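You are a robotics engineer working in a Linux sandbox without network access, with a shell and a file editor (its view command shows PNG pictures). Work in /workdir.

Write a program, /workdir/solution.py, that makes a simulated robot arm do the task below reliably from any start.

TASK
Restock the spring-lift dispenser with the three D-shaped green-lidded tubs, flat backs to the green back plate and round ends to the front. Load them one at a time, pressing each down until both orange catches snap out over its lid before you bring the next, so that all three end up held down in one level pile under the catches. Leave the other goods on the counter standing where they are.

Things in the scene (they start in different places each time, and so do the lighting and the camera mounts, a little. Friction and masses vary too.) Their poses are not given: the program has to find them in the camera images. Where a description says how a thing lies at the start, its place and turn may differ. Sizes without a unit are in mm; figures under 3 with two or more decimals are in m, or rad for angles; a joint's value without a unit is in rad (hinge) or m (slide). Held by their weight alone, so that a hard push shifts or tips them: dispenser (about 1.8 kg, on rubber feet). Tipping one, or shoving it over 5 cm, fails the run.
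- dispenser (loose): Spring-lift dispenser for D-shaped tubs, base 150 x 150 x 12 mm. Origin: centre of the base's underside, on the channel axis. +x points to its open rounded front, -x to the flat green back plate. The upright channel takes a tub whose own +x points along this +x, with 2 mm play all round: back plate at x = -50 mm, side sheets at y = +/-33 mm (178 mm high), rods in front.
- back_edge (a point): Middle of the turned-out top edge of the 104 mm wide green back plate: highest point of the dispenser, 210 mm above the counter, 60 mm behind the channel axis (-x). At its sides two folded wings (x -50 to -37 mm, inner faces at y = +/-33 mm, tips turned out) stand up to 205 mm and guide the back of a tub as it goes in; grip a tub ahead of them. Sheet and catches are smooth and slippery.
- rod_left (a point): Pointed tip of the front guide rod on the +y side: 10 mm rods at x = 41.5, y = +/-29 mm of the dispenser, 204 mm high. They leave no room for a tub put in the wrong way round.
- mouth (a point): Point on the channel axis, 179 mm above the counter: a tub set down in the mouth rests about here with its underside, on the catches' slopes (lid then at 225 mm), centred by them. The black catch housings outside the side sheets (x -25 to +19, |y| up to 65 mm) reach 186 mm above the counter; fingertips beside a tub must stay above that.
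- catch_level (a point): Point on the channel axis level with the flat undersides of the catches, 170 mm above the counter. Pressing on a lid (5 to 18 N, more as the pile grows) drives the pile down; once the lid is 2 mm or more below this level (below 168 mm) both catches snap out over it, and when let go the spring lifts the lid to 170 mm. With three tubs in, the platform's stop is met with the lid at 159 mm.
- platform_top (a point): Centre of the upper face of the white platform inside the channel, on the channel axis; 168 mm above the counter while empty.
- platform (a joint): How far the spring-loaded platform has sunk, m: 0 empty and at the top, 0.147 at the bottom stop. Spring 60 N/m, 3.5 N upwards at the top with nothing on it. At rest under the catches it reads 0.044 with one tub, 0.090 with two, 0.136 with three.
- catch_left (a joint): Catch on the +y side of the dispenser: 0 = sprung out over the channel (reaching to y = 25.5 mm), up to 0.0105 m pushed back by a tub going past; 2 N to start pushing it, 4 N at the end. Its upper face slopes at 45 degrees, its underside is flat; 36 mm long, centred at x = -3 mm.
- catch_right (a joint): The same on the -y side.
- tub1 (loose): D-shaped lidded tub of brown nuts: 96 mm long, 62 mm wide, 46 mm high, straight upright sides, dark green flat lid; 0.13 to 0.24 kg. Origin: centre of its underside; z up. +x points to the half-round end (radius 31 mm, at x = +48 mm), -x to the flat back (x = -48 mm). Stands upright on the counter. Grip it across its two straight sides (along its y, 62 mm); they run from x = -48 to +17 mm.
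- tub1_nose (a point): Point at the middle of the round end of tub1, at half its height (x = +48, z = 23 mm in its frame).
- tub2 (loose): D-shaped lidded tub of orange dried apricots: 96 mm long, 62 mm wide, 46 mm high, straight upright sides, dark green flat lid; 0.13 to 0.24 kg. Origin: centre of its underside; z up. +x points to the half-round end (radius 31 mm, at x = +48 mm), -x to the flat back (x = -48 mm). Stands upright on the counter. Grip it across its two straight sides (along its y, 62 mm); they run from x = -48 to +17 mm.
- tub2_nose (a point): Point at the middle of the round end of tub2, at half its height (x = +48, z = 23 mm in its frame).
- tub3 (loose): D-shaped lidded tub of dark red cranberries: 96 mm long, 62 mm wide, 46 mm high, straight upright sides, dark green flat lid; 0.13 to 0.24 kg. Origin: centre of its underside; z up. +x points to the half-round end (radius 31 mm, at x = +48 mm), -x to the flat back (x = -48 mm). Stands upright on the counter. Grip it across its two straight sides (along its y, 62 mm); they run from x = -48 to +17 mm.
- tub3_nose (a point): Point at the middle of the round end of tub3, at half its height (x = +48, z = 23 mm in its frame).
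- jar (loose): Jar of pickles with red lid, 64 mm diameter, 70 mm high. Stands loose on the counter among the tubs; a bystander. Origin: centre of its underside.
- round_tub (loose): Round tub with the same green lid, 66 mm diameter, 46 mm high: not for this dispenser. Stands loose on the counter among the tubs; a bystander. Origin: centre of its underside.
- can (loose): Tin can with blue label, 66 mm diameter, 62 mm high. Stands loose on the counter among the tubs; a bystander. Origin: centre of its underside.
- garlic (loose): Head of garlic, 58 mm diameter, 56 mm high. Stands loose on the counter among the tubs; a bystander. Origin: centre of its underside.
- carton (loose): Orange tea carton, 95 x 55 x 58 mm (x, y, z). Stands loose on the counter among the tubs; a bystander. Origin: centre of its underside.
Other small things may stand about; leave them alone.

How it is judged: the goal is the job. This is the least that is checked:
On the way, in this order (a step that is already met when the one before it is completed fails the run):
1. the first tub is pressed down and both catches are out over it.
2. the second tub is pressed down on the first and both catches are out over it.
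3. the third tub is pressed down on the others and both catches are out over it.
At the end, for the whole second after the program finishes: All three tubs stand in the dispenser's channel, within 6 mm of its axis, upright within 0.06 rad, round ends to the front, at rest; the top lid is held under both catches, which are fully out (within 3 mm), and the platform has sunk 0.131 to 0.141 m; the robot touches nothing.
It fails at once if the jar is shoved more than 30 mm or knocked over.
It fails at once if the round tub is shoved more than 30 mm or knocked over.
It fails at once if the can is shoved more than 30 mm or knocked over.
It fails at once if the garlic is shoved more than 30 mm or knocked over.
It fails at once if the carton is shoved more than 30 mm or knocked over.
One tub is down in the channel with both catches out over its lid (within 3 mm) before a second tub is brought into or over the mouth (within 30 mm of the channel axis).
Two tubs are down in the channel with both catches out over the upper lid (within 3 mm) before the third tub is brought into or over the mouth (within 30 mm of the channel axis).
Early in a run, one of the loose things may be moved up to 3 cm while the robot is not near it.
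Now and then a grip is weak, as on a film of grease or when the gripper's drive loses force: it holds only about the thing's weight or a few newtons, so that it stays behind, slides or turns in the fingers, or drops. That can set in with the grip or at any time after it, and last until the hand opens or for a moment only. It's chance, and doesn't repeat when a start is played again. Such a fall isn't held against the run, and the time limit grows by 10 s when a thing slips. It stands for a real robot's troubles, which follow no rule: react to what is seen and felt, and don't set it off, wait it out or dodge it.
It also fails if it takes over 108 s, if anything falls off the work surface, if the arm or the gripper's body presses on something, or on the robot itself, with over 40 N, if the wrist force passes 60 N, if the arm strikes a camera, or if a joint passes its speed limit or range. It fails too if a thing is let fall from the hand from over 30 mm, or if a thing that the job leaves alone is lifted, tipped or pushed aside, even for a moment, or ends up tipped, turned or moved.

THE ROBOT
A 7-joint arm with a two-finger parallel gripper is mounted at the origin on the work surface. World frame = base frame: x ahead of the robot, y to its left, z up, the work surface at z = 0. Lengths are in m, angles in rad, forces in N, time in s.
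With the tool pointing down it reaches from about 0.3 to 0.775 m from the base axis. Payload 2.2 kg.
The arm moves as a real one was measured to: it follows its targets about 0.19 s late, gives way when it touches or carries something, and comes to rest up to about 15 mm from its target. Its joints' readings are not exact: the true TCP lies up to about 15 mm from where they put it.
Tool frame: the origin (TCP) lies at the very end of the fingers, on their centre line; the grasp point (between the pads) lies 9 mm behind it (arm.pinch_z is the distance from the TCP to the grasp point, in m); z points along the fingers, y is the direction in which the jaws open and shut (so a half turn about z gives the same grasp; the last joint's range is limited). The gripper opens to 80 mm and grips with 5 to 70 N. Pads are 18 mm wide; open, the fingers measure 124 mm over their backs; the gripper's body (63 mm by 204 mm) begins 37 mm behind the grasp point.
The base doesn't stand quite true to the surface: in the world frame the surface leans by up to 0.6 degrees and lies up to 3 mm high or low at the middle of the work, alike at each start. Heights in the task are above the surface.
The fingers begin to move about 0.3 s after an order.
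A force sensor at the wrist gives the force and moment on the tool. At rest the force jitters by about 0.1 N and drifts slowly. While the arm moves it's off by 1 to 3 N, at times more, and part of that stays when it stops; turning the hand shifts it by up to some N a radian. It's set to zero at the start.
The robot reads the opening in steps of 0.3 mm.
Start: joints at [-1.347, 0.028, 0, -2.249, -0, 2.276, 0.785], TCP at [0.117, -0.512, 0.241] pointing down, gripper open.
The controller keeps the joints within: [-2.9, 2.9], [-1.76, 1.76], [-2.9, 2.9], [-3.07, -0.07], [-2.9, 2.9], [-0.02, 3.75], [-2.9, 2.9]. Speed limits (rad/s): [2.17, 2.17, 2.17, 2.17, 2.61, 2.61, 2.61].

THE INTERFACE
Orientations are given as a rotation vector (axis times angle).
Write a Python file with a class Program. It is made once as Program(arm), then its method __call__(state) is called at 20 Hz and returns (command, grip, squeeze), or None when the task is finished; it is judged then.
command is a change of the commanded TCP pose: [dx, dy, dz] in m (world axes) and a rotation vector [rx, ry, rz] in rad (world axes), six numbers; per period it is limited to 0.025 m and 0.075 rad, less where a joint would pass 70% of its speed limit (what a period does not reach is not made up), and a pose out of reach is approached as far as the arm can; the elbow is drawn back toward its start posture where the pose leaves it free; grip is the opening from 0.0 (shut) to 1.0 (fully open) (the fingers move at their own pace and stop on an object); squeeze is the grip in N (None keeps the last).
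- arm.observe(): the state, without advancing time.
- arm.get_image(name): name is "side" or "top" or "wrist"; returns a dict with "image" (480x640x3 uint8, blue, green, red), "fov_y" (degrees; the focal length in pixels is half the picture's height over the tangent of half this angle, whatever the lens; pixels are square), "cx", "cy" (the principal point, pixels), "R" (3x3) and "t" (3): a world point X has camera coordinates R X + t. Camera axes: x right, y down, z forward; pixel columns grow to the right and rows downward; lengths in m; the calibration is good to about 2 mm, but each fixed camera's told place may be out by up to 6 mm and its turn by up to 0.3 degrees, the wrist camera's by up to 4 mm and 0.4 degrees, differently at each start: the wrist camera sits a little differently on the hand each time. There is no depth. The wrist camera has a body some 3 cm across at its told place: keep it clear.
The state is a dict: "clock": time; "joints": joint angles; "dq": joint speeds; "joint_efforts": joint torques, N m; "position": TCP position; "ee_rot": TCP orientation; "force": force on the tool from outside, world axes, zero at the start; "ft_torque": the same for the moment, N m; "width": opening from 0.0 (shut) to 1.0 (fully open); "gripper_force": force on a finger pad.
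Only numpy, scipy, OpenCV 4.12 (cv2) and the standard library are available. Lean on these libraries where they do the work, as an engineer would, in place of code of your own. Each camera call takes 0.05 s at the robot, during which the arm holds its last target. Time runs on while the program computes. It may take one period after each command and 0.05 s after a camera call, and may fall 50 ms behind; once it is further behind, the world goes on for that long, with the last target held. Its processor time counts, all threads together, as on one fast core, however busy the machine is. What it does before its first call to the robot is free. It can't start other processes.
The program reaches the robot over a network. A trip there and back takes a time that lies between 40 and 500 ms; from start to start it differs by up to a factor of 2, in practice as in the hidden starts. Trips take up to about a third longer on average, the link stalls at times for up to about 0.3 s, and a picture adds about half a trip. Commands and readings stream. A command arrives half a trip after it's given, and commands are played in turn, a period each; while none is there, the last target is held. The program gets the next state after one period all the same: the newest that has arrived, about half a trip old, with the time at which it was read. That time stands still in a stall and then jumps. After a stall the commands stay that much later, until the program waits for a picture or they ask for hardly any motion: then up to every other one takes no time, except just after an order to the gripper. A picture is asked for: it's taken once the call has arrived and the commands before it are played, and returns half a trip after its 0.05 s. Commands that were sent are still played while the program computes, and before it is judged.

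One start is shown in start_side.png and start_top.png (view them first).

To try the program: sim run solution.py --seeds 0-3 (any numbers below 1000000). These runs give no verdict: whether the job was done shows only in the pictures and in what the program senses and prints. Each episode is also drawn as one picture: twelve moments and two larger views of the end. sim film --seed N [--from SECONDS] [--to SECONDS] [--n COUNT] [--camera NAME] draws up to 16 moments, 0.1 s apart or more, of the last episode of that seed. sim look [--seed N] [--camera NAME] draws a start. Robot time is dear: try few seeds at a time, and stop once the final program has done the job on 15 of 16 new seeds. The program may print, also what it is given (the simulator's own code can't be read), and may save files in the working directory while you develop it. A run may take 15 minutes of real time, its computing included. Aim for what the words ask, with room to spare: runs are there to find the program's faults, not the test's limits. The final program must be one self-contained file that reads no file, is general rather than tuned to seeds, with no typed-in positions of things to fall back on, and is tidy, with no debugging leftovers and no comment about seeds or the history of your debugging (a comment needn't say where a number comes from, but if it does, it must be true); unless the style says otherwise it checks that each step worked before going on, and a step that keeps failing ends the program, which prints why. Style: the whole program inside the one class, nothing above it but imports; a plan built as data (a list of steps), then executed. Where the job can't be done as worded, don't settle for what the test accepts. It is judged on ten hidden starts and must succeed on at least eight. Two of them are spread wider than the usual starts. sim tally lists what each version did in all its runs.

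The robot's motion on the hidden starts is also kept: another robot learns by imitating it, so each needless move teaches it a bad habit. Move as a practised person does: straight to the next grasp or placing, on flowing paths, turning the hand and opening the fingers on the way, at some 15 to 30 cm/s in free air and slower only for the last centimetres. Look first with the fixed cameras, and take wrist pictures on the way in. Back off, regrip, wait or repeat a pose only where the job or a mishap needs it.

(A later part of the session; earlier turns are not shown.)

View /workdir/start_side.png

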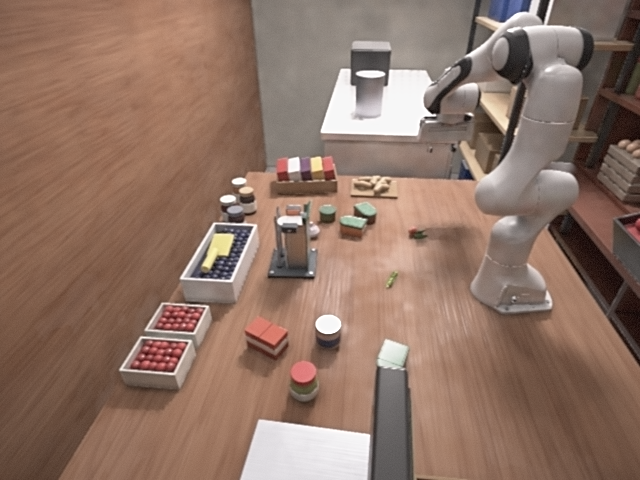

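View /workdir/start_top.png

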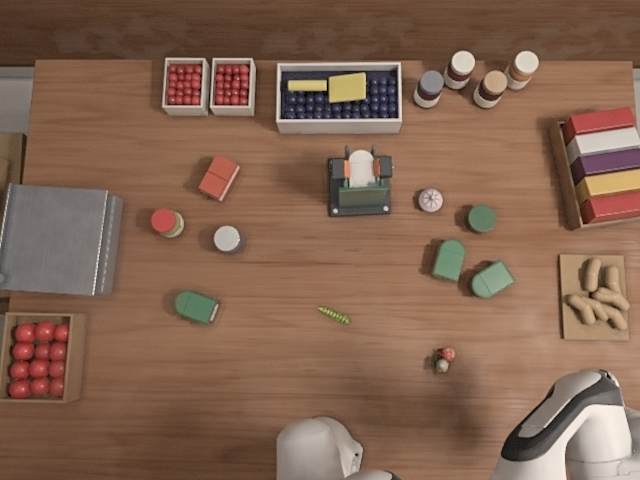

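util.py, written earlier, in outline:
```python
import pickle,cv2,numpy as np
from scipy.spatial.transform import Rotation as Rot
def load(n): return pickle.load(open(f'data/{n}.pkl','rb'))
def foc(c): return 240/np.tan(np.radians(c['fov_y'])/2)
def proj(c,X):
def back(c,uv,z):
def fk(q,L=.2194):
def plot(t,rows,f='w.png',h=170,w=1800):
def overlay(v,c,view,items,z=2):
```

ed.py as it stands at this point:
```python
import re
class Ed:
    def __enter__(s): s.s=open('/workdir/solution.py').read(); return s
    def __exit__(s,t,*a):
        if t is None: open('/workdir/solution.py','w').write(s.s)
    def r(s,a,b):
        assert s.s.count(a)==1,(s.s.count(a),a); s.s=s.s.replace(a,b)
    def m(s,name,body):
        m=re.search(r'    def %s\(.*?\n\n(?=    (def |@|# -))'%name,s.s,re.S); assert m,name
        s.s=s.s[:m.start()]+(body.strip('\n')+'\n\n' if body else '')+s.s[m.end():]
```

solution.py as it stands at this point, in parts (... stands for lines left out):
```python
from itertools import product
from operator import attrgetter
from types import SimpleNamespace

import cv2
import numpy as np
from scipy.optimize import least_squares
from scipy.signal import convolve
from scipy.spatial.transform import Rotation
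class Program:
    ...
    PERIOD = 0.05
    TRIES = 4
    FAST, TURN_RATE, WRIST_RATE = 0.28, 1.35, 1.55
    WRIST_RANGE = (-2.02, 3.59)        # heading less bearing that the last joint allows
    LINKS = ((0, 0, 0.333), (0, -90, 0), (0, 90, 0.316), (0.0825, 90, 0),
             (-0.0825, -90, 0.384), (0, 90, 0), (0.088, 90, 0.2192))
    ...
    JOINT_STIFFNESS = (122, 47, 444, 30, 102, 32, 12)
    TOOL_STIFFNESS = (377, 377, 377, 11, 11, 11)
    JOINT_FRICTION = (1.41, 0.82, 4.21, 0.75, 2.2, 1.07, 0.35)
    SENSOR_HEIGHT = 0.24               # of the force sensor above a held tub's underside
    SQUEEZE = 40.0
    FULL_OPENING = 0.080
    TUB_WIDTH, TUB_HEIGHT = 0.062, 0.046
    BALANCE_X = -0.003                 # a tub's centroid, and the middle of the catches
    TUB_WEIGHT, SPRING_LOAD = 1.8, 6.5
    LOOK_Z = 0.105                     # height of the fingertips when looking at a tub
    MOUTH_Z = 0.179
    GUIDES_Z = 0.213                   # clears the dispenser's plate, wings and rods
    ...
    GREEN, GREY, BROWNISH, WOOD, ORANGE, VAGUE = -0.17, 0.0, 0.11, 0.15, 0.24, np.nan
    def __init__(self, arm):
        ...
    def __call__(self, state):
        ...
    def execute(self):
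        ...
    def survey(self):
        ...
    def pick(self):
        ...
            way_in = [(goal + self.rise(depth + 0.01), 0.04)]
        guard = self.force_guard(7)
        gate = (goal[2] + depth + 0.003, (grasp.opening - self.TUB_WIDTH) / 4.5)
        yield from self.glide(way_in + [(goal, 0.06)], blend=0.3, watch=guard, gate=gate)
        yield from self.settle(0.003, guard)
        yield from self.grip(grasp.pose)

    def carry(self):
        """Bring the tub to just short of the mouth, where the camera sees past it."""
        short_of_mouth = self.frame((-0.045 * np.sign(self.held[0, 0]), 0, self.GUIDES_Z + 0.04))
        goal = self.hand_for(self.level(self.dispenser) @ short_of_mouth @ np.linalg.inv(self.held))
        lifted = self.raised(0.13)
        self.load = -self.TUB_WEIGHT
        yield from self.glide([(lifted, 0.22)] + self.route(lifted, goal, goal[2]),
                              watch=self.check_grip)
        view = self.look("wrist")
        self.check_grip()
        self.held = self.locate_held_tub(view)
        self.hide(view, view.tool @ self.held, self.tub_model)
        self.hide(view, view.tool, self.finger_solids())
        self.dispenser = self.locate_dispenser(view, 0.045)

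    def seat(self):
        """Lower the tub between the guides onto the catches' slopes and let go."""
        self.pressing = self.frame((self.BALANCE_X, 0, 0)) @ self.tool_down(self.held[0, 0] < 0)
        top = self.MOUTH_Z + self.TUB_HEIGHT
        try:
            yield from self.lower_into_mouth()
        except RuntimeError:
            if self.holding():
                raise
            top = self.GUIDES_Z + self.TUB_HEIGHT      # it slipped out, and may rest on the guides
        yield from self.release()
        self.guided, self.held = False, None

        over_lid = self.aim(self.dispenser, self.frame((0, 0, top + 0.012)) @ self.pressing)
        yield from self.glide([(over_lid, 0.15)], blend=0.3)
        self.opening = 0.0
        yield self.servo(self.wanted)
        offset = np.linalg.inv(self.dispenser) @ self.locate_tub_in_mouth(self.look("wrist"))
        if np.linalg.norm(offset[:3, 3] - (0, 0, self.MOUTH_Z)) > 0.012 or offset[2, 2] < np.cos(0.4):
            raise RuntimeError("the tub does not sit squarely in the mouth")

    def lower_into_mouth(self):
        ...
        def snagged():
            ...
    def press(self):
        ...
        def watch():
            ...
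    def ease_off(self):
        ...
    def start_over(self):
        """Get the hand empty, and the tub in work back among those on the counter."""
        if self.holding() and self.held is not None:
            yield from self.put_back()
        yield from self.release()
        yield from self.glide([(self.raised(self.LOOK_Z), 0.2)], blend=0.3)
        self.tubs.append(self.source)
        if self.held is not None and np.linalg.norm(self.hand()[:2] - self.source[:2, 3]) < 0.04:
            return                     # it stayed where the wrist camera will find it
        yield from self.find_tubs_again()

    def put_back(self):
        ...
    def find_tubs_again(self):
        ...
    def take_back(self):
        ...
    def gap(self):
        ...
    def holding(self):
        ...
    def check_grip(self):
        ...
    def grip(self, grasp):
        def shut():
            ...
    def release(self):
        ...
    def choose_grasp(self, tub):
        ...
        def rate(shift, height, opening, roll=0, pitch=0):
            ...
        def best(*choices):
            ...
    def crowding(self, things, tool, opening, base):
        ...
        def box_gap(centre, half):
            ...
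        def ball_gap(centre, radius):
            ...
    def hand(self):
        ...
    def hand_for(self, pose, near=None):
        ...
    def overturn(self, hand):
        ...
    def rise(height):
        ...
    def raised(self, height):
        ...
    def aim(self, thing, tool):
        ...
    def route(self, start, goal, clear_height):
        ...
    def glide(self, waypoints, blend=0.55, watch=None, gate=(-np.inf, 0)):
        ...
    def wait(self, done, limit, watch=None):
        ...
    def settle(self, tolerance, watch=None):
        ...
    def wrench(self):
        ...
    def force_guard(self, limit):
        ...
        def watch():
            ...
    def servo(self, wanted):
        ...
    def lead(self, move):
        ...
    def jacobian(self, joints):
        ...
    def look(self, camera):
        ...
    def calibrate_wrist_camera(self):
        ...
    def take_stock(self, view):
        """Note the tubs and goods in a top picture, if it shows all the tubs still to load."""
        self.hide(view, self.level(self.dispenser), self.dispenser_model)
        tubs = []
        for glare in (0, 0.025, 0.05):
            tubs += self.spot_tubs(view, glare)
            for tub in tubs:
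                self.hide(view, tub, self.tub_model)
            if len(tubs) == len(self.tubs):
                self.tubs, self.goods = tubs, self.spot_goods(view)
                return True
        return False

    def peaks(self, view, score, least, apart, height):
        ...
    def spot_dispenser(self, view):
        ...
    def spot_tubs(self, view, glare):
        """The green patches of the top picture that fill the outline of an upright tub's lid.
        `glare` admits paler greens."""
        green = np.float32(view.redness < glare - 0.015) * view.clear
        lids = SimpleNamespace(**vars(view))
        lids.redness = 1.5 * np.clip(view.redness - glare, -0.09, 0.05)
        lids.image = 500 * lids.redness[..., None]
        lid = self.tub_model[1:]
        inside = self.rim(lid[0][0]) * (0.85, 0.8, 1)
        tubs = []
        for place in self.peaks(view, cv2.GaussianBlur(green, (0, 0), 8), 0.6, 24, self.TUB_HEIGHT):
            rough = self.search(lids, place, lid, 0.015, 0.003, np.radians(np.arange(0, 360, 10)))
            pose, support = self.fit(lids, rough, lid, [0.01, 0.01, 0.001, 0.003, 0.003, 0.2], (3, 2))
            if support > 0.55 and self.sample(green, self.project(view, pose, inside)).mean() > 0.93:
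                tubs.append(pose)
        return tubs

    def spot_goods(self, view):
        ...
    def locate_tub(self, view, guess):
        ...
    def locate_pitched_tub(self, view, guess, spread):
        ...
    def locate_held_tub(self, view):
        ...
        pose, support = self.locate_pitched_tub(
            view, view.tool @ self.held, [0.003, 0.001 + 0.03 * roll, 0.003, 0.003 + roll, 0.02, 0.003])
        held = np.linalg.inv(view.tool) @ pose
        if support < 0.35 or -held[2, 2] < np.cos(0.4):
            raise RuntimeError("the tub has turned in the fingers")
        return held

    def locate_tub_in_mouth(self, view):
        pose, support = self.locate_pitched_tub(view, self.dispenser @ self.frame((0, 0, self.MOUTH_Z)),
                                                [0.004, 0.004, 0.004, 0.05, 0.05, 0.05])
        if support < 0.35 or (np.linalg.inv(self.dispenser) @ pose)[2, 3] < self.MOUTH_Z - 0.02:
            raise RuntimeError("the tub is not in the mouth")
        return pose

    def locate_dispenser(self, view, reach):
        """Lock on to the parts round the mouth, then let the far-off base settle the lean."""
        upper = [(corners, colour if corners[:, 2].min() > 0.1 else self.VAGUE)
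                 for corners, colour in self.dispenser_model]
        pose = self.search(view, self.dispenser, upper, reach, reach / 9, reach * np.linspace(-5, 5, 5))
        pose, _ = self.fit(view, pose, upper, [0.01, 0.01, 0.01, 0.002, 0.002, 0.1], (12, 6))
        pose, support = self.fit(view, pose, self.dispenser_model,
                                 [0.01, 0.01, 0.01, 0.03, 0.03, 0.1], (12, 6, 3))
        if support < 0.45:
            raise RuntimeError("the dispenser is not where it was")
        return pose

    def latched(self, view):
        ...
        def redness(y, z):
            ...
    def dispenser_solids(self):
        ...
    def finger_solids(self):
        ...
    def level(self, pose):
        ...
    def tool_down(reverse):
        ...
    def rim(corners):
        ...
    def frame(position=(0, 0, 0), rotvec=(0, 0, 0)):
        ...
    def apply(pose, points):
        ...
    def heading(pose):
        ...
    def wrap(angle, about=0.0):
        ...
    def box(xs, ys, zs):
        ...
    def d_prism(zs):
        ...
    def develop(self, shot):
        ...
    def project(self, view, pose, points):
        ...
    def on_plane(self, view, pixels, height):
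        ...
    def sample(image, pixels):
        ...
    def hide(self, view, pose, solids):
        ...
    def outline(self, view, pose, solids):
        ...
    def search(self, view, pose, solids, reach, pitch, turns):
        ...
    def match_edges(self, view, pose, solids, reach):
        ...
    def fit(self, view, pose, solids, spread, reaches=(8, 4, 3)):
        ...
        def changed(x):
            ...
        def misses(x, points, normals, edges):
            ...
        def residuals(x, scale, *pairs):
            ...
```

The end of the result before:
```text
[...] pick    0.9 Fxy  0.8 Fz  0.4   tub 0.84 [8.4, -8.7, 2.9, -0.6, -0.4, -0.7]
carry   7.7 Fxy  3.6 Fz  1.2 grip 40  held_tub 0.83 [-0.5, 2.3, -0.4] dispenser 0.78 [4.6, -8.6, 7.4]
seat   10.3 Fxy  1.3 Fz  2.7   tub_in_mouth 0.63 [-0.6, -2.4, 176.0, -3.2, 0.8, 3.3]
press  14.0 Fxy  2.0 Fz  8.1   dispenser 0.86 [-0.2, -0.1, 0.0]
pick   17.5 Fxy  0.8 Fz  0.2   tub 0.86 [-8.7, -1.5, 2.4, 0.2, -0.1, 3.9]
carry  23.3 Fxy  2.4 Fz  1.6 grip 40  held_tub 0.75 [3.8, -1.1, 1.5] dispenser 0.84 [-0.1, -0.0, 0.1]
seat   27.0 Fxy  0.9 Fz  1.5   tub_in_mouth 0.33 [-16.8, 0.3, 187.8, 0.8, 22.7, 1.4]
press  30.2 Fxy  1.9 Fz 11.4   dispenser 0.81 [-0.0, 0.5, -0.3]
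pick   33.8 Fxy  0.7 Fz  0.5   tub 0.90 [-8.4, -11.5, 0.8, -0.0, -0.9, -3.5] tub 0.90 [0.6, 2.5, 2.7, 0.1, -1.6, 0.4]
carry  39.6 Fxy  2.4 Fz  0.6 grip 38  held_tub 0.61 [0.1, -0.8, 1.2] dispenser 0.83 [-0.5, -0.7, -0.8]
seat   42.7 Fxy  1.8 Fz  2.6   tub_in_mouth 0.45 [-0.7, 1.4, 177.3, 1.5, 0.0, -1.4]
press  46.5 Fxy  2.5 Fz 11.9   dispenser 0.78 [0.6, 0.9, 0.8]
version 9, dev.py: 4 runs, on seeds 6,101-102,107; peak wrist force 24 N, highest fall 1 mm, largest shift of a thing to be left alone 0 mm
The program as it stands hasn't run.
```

```bash
cd /workdir; cat > a12.py <<'E'
from util import *
import glob,sys
from solution import Program
inv=np.linalg.inv
show=lambda p:np.r_[p[:3,3]*1e3,Rot.from_matrix(p[:3,:3]).as_euler('xyz',degrees=True)].round(1)
class Q(Program):
    def locate_pitched_tub(s,*a): s.r=Program.locate_pitched_tub(s,*a);return s.r
P=Q(None);H=[];M=[]
for f in sorted(glob.glob('data/r*.pkl')):
  L,I=load(f[5:-4])
  for i,c in enumerate(I):
    if c['who'] not in('carry','seat'): continue
    vw=P.develop(c);vw.to_camera,vw.tool=c['fits'][0][4:6];vars(P).update(c['mem']);P.state=c['st']
    try:
      if c['who']=='carry': P.locate_held_tub(vw)
      else: P.hide(vw,vw.tool,P.finger_solids());P.locate_tub_in_mouth(vw)
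    except RuntimeError as e: print(f,e)
    im=overlay(P,c,vw,[(P.r[0],P.tub_model)],1.5)[200:,300:940]
    if c['who']=='carry': H.append((np.r_[show(inv(vw.tool@P.held)@P.r[0]),P.r[1]],im,f))
    else: M.append((np.r_[show(inv(P.dispenser)@P.r[0]),P.r[1]],im,f))
for X in (H,M):
    A=np.array([x[0] for x in X]);print(len(A),'\n',np.array([A.mean(0),A.std(0),A.min(0),A.max(0)]).round(2))
S=sorted(H,key=lambda x:-abs(x[0][0]))[:3]+sorted(H,key=lambda x:x[0][6])[:3]+sorted(M,key=lambda x:x[0][6])[:3]
for x in S: print(x[0],x[2])
grid([x[1] for x in S],3)
E
OMP_NUM_THREADS=1 python3 a12.py
```

View /workdir/w.png

```text
51 
 [[ 0.01 -0.13  0.5  -0.04  0.14  0.    0.78]
 [ 2.19  0.28  1.22  0.41  0.96  0.06  0.09]
 [-3.9  -1.4  -2.6  -2.9  -1.6  -0.2   0.55]
 [ 3.9   0.3   2.8   0.2   2.6   0.1   0.95]]
51 
 [[ -0.     1.7  177.68   0.95  -0.72   0.15   0.69]
 [  0.98   1.44   1.17   1.93   1.19   0.75   0.11]
 [ -2.4   -2.4  175.7   -3.2   -2.9   -1.7    0.46]
 [  2.3    4.9  180.7    6.     1.8    3.3    0.94]]
[ 3.9    -0.1     0.8     0.      1.7     0.1     0.8467] data/r106.pkl
[-3.9   -0.3    2.7    0.1   -1.4   -0.     0.953] data/r107.pkl
[-3.8    -0.2    -0.5     0.2    -1.6    -0.1     0.7785] data/r107.pkl
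[ 3.6     0.3     1.8     0.     -0.4     0.      0.5504] data/r101.pkl
[ 3.1    -0.      0.9     0.1    -1.     -0.      0.5781] data/r8.pkl
[ 0.1    -1.4    -0.8    -2.9     1.2     0.1     0.6133] data/r6.pkl
[ -0.9      2.2    177.1      2.1     -0.1      0.1      0.4565] data/r107.pkl
[  0.5      2.5    179.5      3.9     -1.4      0.4      0.4818] data/r100.pkl
[ -2.1      2.8    177.9      3.1     -0.2      0.4      0.4844] data/r6.pkl
```

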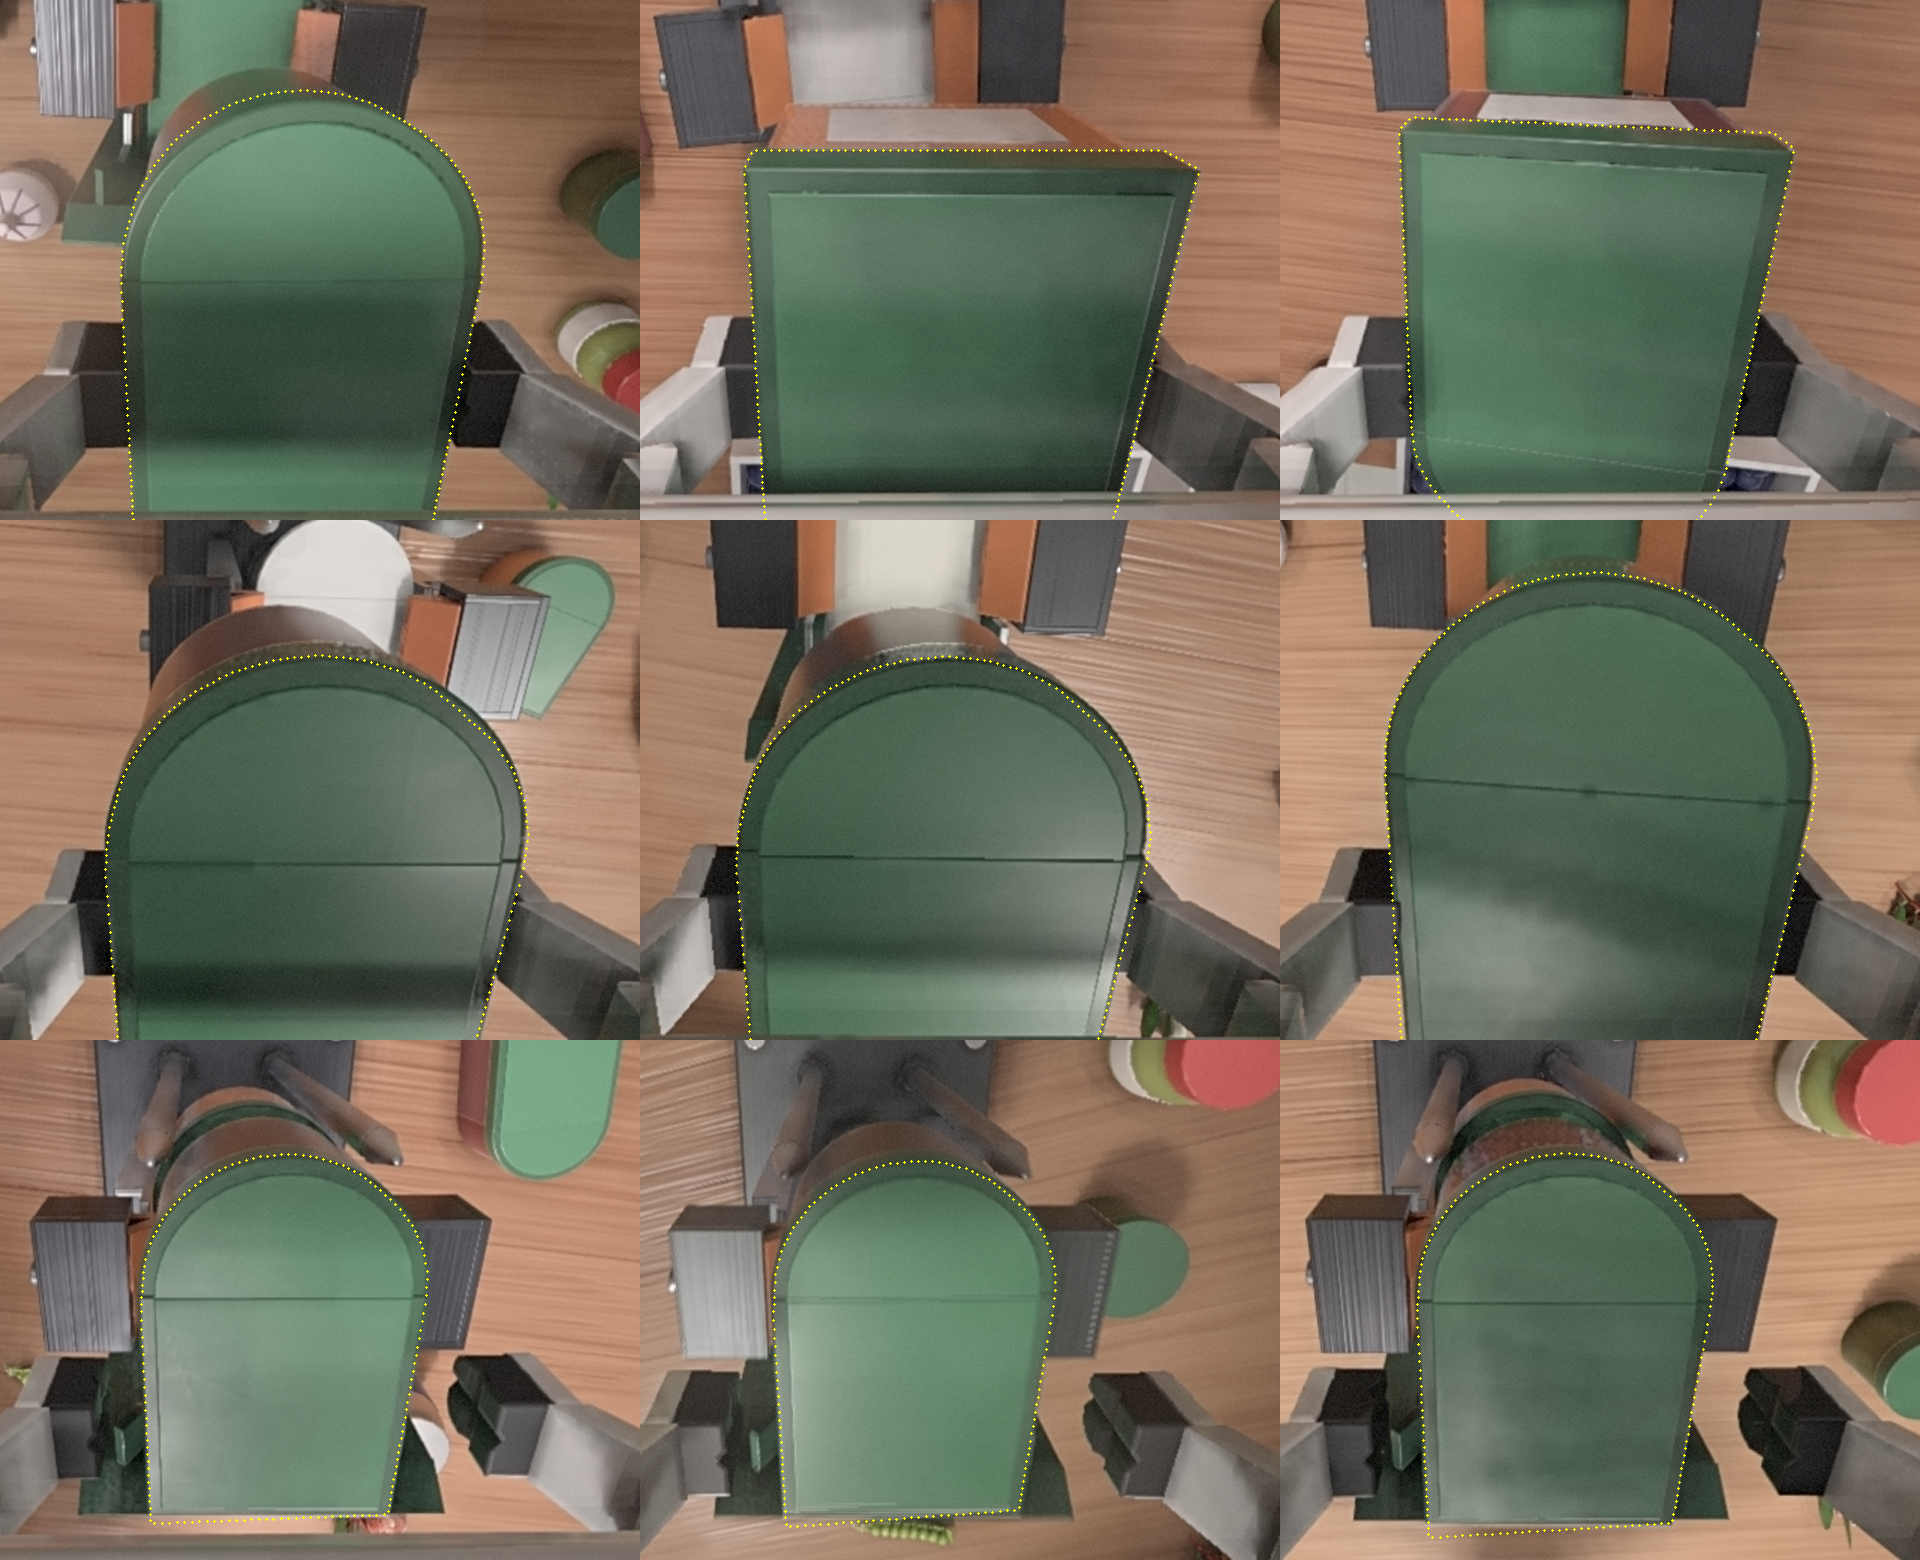

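```bash
cd /workdir; python3 - <<'E'
from ed import Ed
with Ed() as e:
    e.m('carry','''
    def carry(self):
        """Bring the tub to just short of the mouth, where the camera sees past it, and
        find both. If the dispenser is far from where it was, look again from a better place."""
        def viewpoint(short, above):
            tub = self.frame((-short * np.sign(self.held[0, 0]), 0, self.GUIDES_Z + above))
            return self.hand_for(self.level(self.dispenser) @ tub @ np.linalg.inv(self.held))

        lifted, goal = self.raised(0.13), viewpoint(0.045, 0.04)
        way = [(lifted, 0.22)] + self.route(lifted, goal, goal[2])
        self.load = -self.TUB_WEIGHT
        for _ in range(3):
            yield from self.glide(way, watch=self.check_grip)
            view = self.look("wrist")
            self.check_grip()
            self.held = self.locate_held_tub(view)
            self.hide(view, view.tool @ self.held, self.tub_model)
            self.hide(view, view.tool, self.finger_solids())
            expected = self.dispenser
            try:
                self.dispenser = self.locate_dispenser(view, 0.055)
            except RuntimeError:
                way = [(viewpoint(0.09, 0.10), 0.2)]
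                continue
            if np.linalg.norm((self.dispenser - expected)[:2, 3]) < 0.032:
                return
            way = [(viewpoint(0.045, 0.04), 0.2)]
        raise RuntimeError("the wrist camera does not find the dispenser")
''')
    e.r('pose = self.search(view, self.dispenser, upper, reach, reach / 9, reach * np.linspace(-5, 5, 5))','pose = self.search(view, self.dispenser, upper, reach, reach / 10, reach * np.linspace(-4, 4, 5))')
    e.r('''            yield from self.lower_into_mouth()
''','''            yield from self.lower_into_mouth()
            yield from self.release()
''')
    e.r('''        yield from self.release()
        self.guided, self.held = False, None
''','''        self.load, self.guided, self.held = 0.0, False, None
''')
    e.r('''        if np.linalg.norm(offset[:3, 3] - (0, 0, self.MOUTH_Z)) > 0.012 or offset[2, 2] < np.cos(0.4):''','''        if max(np.hypot(*offset[:2, 3]), offset[2, 3] - self.MOUTH_Z) > 0.012 or offset[2, 2] < np.cos(0.4):''')
    e.r('''    def locate_tub_in_mouth(self, view):
''','''    def locate_tub_in_mouth(self, view):
        """The pose of a tub in the mouth. Its lid's edges do not show against the green plate."""
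        self.hide(view, self.dispenser, [solid for solid in self.dispenser_model if solid[1] == self.GREEN])
''')
    e.r('self.MOUTH_Z - 0.02:','self.MOUTH_Z - 0.035:')
    e.r('''                tubs.append(pose)
        return tubs''','''                tubs.append((support, pose))
        return [pose for _, pose in sorted(tubs, key=itemgetter(0), reverse=True)]''')
    e.r('import attrgetter','import attrgetter, itemgetter')
    e.r('tubs += self.spot_tubs(view, glare)','tubs = (tubs + self.spot_tubs(view, glare))[:len(self.tubs)]')
    e.r('''tub's lid.
        `glare` admits''','''tub's lid,
        the best first. `glare` admits''')
E
OMP_NUM_THREADS=1 python3 a12.py | head -12; sed -n 1,330p solution.py; awk 'length>110' solution.py; wc -l solution.py
```

```text
51 
 [[ 0.01 -0.13  0.5  -0.04  0.14  0.    0.78]
 [ 2.19  0.28  1.22  0.41  0.96  0.06  0.09]
 [-3.9  -1.4  -2.6  -2.9  -1.6  -0.2   0.55]
 [ 3.9   0.3   2.8   0.2   2.6   0.1   0.95]]
51 
 [[ -0.03   1.11 176.05   0.95  -0.95   0.18   0.82]
 [  3.41   0.99   2.74   1.49   4.4    0.52   0.09]
 [ -2.3   -2.9  160.6   -2.2  -31.2   -0.7    0.63]
 [ 23.4    2.9  181.1    4.6    1.3    1.4    0.98]]
[ 3.9    -0.1     0.8     0.      1.7     0.1     0.8467] data/r106.pkl
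[-3.9   -0.3    2.7    0.1   -1.4   -0.     0.953] data/r107.pkl
from itertools import product
from operator import attrgetter, itemgetter
from types import SimpleNamespace

import cv2
import numpy as np
from scipy.optimize import least_squares
from scipy.signal import convolve
from scipy.spatial.transform import Rotation


class Program:
    """Restocks the spring-lift dispenser with the three D-shaped tubs.

    The top camera finds the things roughly; the wrist camera, calibrated on the fingers,
    finds them exactly on the way in. Each tub is set down in the mouth and then pressed
    under the catches with the shut fingers.

    A "pose" is a 4x4 matrix. A "hand" is [x, y, z, lean x, lean y, heading] of the
    downward tool, its heading unwrapped as the last joint sees it. A model is a list of
    convex solids (corners, redness), ordered from the bottom up. Steps and motions are
    generators that yield once a period, and raise RuntimeError when a check fails.
    """

    PERIOD = 0.05
    TRIES = 4
    FAST, TURN_RATE, WRIST_RATE = 0.28, 1.35, 1.55
    WRIST_RANGE = (-2.02, 3.59)        # heading less bearing that the last joint allows
    LINKS = ((0, 0, 0.333), (0, -90, 0), (0, 90, 0.316), (0.0825, 90, 0),
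             (-0.0825, -90, 0.384), (0, 90, 0), (0.088, 90, 0.2192))

    # The arm's give and friction, fitted to its recorded motion.
    JOINT_STIFFNESS = (122, 47, 444, 30, 102, 32, 12)
    TOOL_STIFFNESS = (377, 377, 377, 11, 11, 11)
    JOINT_FRICTION = (1.41, 0.82, 4.21, 0.75, 2.2, 1.07, 0.35)

    SENSOR_HEIGHT = 0.24               # of the force sensor above a held tub's underside
    SQUEEZE = 40.0
    FULL_OPENING = 0.080

    TUB_WIDTH, TUB_HEIGHT = 0.062, 0.046
    BALANCE_X = -0.003                 # a tub's centroid, and the middle of the catches
    TUB_WEIGHT, SPRING_LOAD = 1.8, 6.5
    LOOK_Z = 0.105                     # height of the fingertips when looking at a tub
    MOUTH_Z = 0.179
    GUIDES_Z = 0.213                   # clears the dispenser's plate, wings and rods

    # Redness of the surfaces; edges next to a VAGUE one are not used.
    GREEN, GREY, BROWNISH, WOOD, ORANGE, VAGUE = -0.17, 0.0, 0.11, 0.15, 0.24, np.nan

    def __init__(self, arm):
        self.arm = arm
        self.tub_model = [(self.d_prism((0, 37.5)), self.WOOD), (self.d_prism((37.5, 46)), self.GREEN)]
        self.dispenser_model = self.dispenser_solids()
        self.opening = self.FULL_OPENING
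        self.picture_times = []
        self.mount = None              # wrist camera in the tool frame, as told
        self.mount_error = np.eye(4)   # told camera coordinates to true ones
        self.spotted = None            # the dispenser's pose as the top camera saw it
        self.dispenser = None          # and as last seen
        self.tubs = [None] * 3         # poses of the tubs still on the counter
        self.goods = None              # points on top of the other things
        self.source = None             # where the tub in work was picked up
        self.held = None               # its pose in the tool frame
        self.pressing = None           # tool pose for pressing it, in the dispenser's frame
        self.pressed_z = 0.163         # how low a lid is pushed
        self.seen_from = None          # height of the tool at the last wrist picture
        self.miss = np.zeros(6)        # where the hand should be by now, less where it is
        self.trim = np.zeros(6)
        self.sliding = np.zeros(7)     # which way each joint last moved, -1 to 1
        self.load = 0.0                # upward force expected on the tool
        self.guided = False            # things steer the hand sideways: do not trim against them

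        self.plan = [dict(name="survey the counter", do=self.survey, mend=None, back=0)]
        for number in (1, 2, 3):
            self.plan += [
                dict(name=f"pick up tub {number}", do=self.pick, mend=self.start_over, back=0),
                dict(name=f"carry tub {number}", do=self.carry, mend=self.start_over, back=1),
                dict(name=f"seat tub {number}", do=self.seat, mend=self.take_back, back=1),
                dict(name=f"press tub {number}", do=self.press, mend=self.ease_off, back=0),
            ]
        self.job = self.execute()

    def __call__(self, state):
        self.state = state
        command = next(self.job, None)
        if command is None:
            return None
        return command, self.opening / self.FULL_OPENING, self.SQUEEZE

    def execute(self):
        """Run the plan. After a failed step, mend matters and go `back` that many steps."""
        self.wanted = self.target = self.sent = self.hand()
        self.joints = self.state["joints"]
        self.history = [np.r_[self.state["clock"], self.wanted]]
        failures = [0] * len(self.plan)
        index, mend = 0, None
        while index < len(self.plan):
            step = self.plan[index]
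            try:
                if mend:
                    yield from mend()
                yield from step["do"]()
                index, mend = index + 1, None
            except RuntimeError as trouble:
                failures[index] += 1
                self.load, self.guided = 0.0, False
                if failures[index] == self.TRIES:
                    print(f"Giving up, cannot {step['name']}: {trouble}.")
                    if index:
                        yield from self.ease_off()
                    return
                print(f"Could not {step['name']}: {trouble}. Trying again.")
                index, mend = index - step["back"], step["mend"]
        print("All three tubs are held under the catches.")

    # --------------------------------------------------------------- steps

    def survey(self):
        """Calibrate the wrist camera, and find everything with the top camera."""
        self.calibrate_wrist_camera()
        view = self.look("top")
        self.dispenser = self.spotted = self.spot_dispenser(view)
        if not self.take_stock(view):
            raise RuntimeError("the three tubs are not all in sight")
        yield self.servo(self.wanted)

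    def pick(self):
        """Go to the handiest tub, look at it on the way down, and grip it."""
        grasps = [self.choose_grasp(tub) for tub in self.tubs]
        choice = np.argmin([grasp.cost + np.linalg.norm(tub[:2, 3] - self.wanted[:2])
                            for grasp, tub in zip(grasps, self.tubs)])
        grasp, self.source = grasps[choice], self.tubs.pop(choice)
        self.opening, self.held = grasp.opening, None
        above = self.hand_for(self.level(self.source) @ grasp.pose)
        above[2] = self.LOOK_Z
        yield from self.glide(self.route(self.wanted, above, self.GUIDES_Z + 0.035))

        self.source = self.locate_tub(self.look("wrist"), self.source)
        goal = self.aim(self.source, grasp.pose)
        depth = self.TUB_HEIGHT - grasp.pose[2, 3]
        way_in = [(goal + self.rise(depth + 0.03), 0.13)]
        if grasp.opening < self.FULL_OPENING:      # a tight spot: look again from just above the lid
            yield from self.glide(way_in + [(goal + self.rise(depth + 0.016), 0.08)], blend=0.3)
            self.source = self.locate_tub(self.look("wrist"), self.source)
            goal = self.aim(self.source, grasp.pose)
            way_in = [(goal + self.rise(depth + 0.01), 0.04)]
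        guard = self.force_guard(7)
        gate = (goal[2] + depth + 0.003, (grasp.opening - self.TUB_WIDTH) / 4.5)
        yield from self.glide(way_in + [(goal, 0.06)], blend=0.3, watch=guard, gate=gate)
        yield from self.settle(0.003, guard)
        yield from self.grip(grasp.pose)

    def carry(self):
        """Bring the tub to just short of the mouth, where the camera sees past it, and
        find both. If the dispenser is far from where it was, look again from a better place."""
        def viewpoint(short, above):
            tub = self.frame((-short * np.sign(self.held[0, 0]), 0, self.GUIDES_Z + above))
            return self.hand_for(self.level(self.dispenser) @ tub @ np.linalg.inv(self.held))

        lifted, goal = self.raised(0.13), viewpoint(0.045, 0.04)
        way = [(lifted, 0.22)] + self.route(lifted, goal, goal[2])
        self.load = -self.TUB_WEIGHT
        for _ in range(3):
            yield from self.glide(way, watch=self.check_grip)
            view = self.look("wrist")
            self.check_grip()
            self.held = self.locate_held_tub(view)
            self.hide(view, view.tool @ self.held, self.tub_model)
            self.hide(view, view.tool, self.finger_solids())
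            expected = self.dispenser
            try:
                self.dispenser = self.locate_dispenser(view, 0.055)
            except RuntimeError:
                way = [(viewpoint(0.09, 0.10), 0.2)]
                continue
            if np.linalg.norm((self.dispenser - expected)[:2, 3]) < 0.032:
                return
            way = [(viewpoint(0.045, 0.04), 0.2)]
        raise RuntimeError("the wrist camera does not find the dispenser")

    def seat(self):
        """Lower the tub between the guides onto the catches' slopes and let go."""
        self.pressing = self.frame((self.BALANCE_X, 0, 0)) @ self.tool_down(self.held[0, 0] < 0)
        top = self.MOUTH_Z + self.TUB_HEIGHT
        try:
            yield from self.lower_into_mouth()
            yield from self.release()
        except RuntimeError:
            if self.holding():
                raise
            top = self.GUIDES_Z + self.TUB_HEIGHT      # it slipped out, and may rest on the guides
        self.load, self.guided, self.held = 0.0, False, None

        over_lid = self.aim(self.dispenser, self.frame((0, 0, top + 0.012)) @ self.pressing)
        yield from self.glide([(over_lid, 0.15)], blend=0.3)
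        self.opening = 0.0
        yield self.servo(self.wanted)
        offset = np.linalg.inv(self.dispenser) @ self.locate_tub_in_mouth(self.look("wrist"))
        if max(np.hypot(*offset[:2, 3]), offset[2, 3] - self.MOUTH_Z) > 0.012 or offset[2, 2] < np.cos(0.4):
            raise RuntimeError("the tub does not sit squarely in the mouth")

    def lower_into_mouth(self):
        """Enter a little forward, clear of the back plate's bend. If the tub snags, lift it
        off and shift it away from where the wrist's moment says it touched."""
        goal = self.aim(self.dispenser, self.frame((0, 0, self.MOUTH_Z)) @ np.linalg.inv(self.held))
        forward = np.r_[0.0025 * self.dispenser[:2, 0], 0, 0, 0, 0]
        hanging = self.wrench()

        def snagged():
            self.check_grip()
            return self.wrench()[2] - hanging[2] > 5 and self.hand()[2] > goal[2] + 0.007

        for headroom in (0.016, -0.002, -0.002):
            entry = goal + forward + self.rise(self.GUIDES_Z - self.MOUTH_Z)
            way_in = [(entry + self.rise(headroom), 0.15), (entry - self.rise(0.012), 0.05),
                      (goal + self.rise(0.012), 0.05), (goal, 0.05)]
            for command in self.glide(way_in, blend=0.35, gate=(entry[2] - 0.009, 0.004)):
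                yield command
                if snagged():
                    break
            else:
                self.guided = True
                yield from self.wait(lambda: snagged() or self.hand()[2] < goal[2] + 0.003, 1.2)
                if self.hand()[2] < goal[2] + 0.007:
                    return
            self.guided, felt = False, []
            yield from self.glide([(entry, 0.06)], watch=lambda: felt.append(self.wrench() - hanging))
            force, moment = np.split(np.maximum(np.array(felt)[:, 2], 0) @ felt, 2)
            moment += np.cross((0, 0, self.SENSOR_HEIGHT), force)
            goal[:2] += 0.0025 * np.array([moment[1], -moment[0]]) / (np.hypot(*moment[:2]) + 1e-9)
        raise RuntimeError("the tub keeps snagging on the guides")

    def press(self):
        """Push the lid below the catches with the shut fingers, lift off, and check."""
        if not (yield from self.wait(lambda: self.gap() < 0.056, 2.5)):
            raise RuntimeError("the fingers do not shut")
        bottom = self.aim(self.dispenser, self.frame((0, 0, self.pressed_z)) @ self.pressing)
        guard = self.force_guard(32)

        def watch():
            guard()
            self.load = np.interp(self.wanted[2] - bottom[2], (0.045, 0.065), (self.SPRING_LOAD, 0))

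        self.guided = True
        yield from self.glide([(bottom, 0.055)], blend=0.3, watch=watch)
        yield from self.wait(lambda: self.hand()[2] < bottom[2] + 0.002, 4.0, guard)

        self.load = self.trim[2] = 0.0
        yield from self.glide([(bottom + self.rise(0.012), 0.05), (bottom + self.rise(0.085), 0.2)],
                              blend=0.3)
        self.guided = False
        if not self.latched(self.look("wrist")):
            self.pressed_z -= 0.0015
            raise RuntimeError("the catches are not both out over the lid")

    # ------------------------------------------------------------- mishaps

    def ease_off(self):
        """Take the load off whatever the hand is pushing down on."""
        self.trim[:] = 0
        yield from self.glide([(self.raised(self.hand()[2] + 0.012), 0.12)], blend=0.3)

    def start_over(self):
        """Get the hand empty, and the tub in work back among those on the counter."""
        if self.holding() and self.held is not None:
            yield from self.put_back()
        yield from self.release()
        yield from self.glide([(self.raised(self.LOOK_Z), 0.2)], blend=0.3)
        self.tubs.append(self.source)
        if self.held is not None and np.linalg.norm(self.hand()[:2] - self.source[:2, 3]) < 0.04:
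            return                     # it stayed where the wrist camera will find it
        yield from self.find_tubs_again()

    def put_back(self):
        """Set the held tub down where it came from, feeling for the counter."""
        goal = self.hand_for(self.source @ np.linalg.inv(self.held))
        yield from self.glide(self.route(self.wanted, goal + self.rise(0.12), self.GUIDES_Z + 0.08)
                              + [(goal + self.rise(0.04), 0.15)])
        yield from self.settle(0.003)
        try:
            yield from self.glide([(goal, 0.025)], blend=0.3, watch=self.force_guard(5))
        except RuntimeError:
            yield from self.glide([(self.raised(self.hand()[2]), 0.1)], blend=0.2)

    def find_tubs_again(self):
        """Look from the top; draw the arm back to one side, then the other, if it hides a tub."""
        side = -1 if self.wanted[1] > 0 else 1
        for bearing in (0.7 * side, -1.2 * side):
            if self.take_stock(self.look("top")):
                return
            aside = np.array([0.36 * np.cos(bearing), 0.36 * np.sin(bearing), 0.30, 0, 0, bearing])
            yield from self.glide(self.route(self.wanted, aside, aside[2]))
        if not self.take_stock(self.look("top")):
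            self.tubs.pop()
            raise RuntimeError("a tub is lost or no longer stands upright")

    def take_back(self):
        """Get a badly seated tub into the hand again and clear of the guides."""
        if self.held is None:
            yield from self.release()
            try:
                tub = self.locate_tub_in_mouth(self.look("wrist"))
            except RuntimeError:
                yield from self.start_over()
                yield from self.pick()
                return
            grasp = self.frame((0, 0, 0.028)) @ self.pressing
            waypoints = [(self.hand_for(tub @ self.frame((0, 0, height)) @ grasp, self.wanted[5]), 0.05)
                         for height in (0.03, 0)]
            yield from self.glide(waypoints, blend=0.3, watch=self.force_guard(5))
            yield from self.settle(0.003)
            yield from self.grip(grasp)
        yield from self.glide([(self.raised(self.dispenser[2, 3] + self.GUIDES_Z + 0.055), 0.1)], blend=0.3)

    # ------------------------------------------------------------- gripper

    def gap(self):
        return self.state["width"] * self.FULL_OPENING

    def holding(self):
        return self.opening == 0 and abs(self.gap() - self.TUB_WIDTH) < 0.004

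    def check_grip(self):
        if not self.holding():
            raise RuntimeError("the tub is not between the fingers")

    def grip(self, grasp):
        def shut():
            return self.gap() < self.TUB_WIDTH + 0.001 or self.holding() and self.state["gripper_force"] > 10
        self.trim = np.clip(self.trim, -most, most) * np.exp(-np.linalg.norm((wanted - self.wanted)[:3]) / 0.15)
        redder_than_wood = (view.redness > np.median(view.redness) + 0.03) & (green - blue < 0.3 * (red - green))
926 solution.py
```

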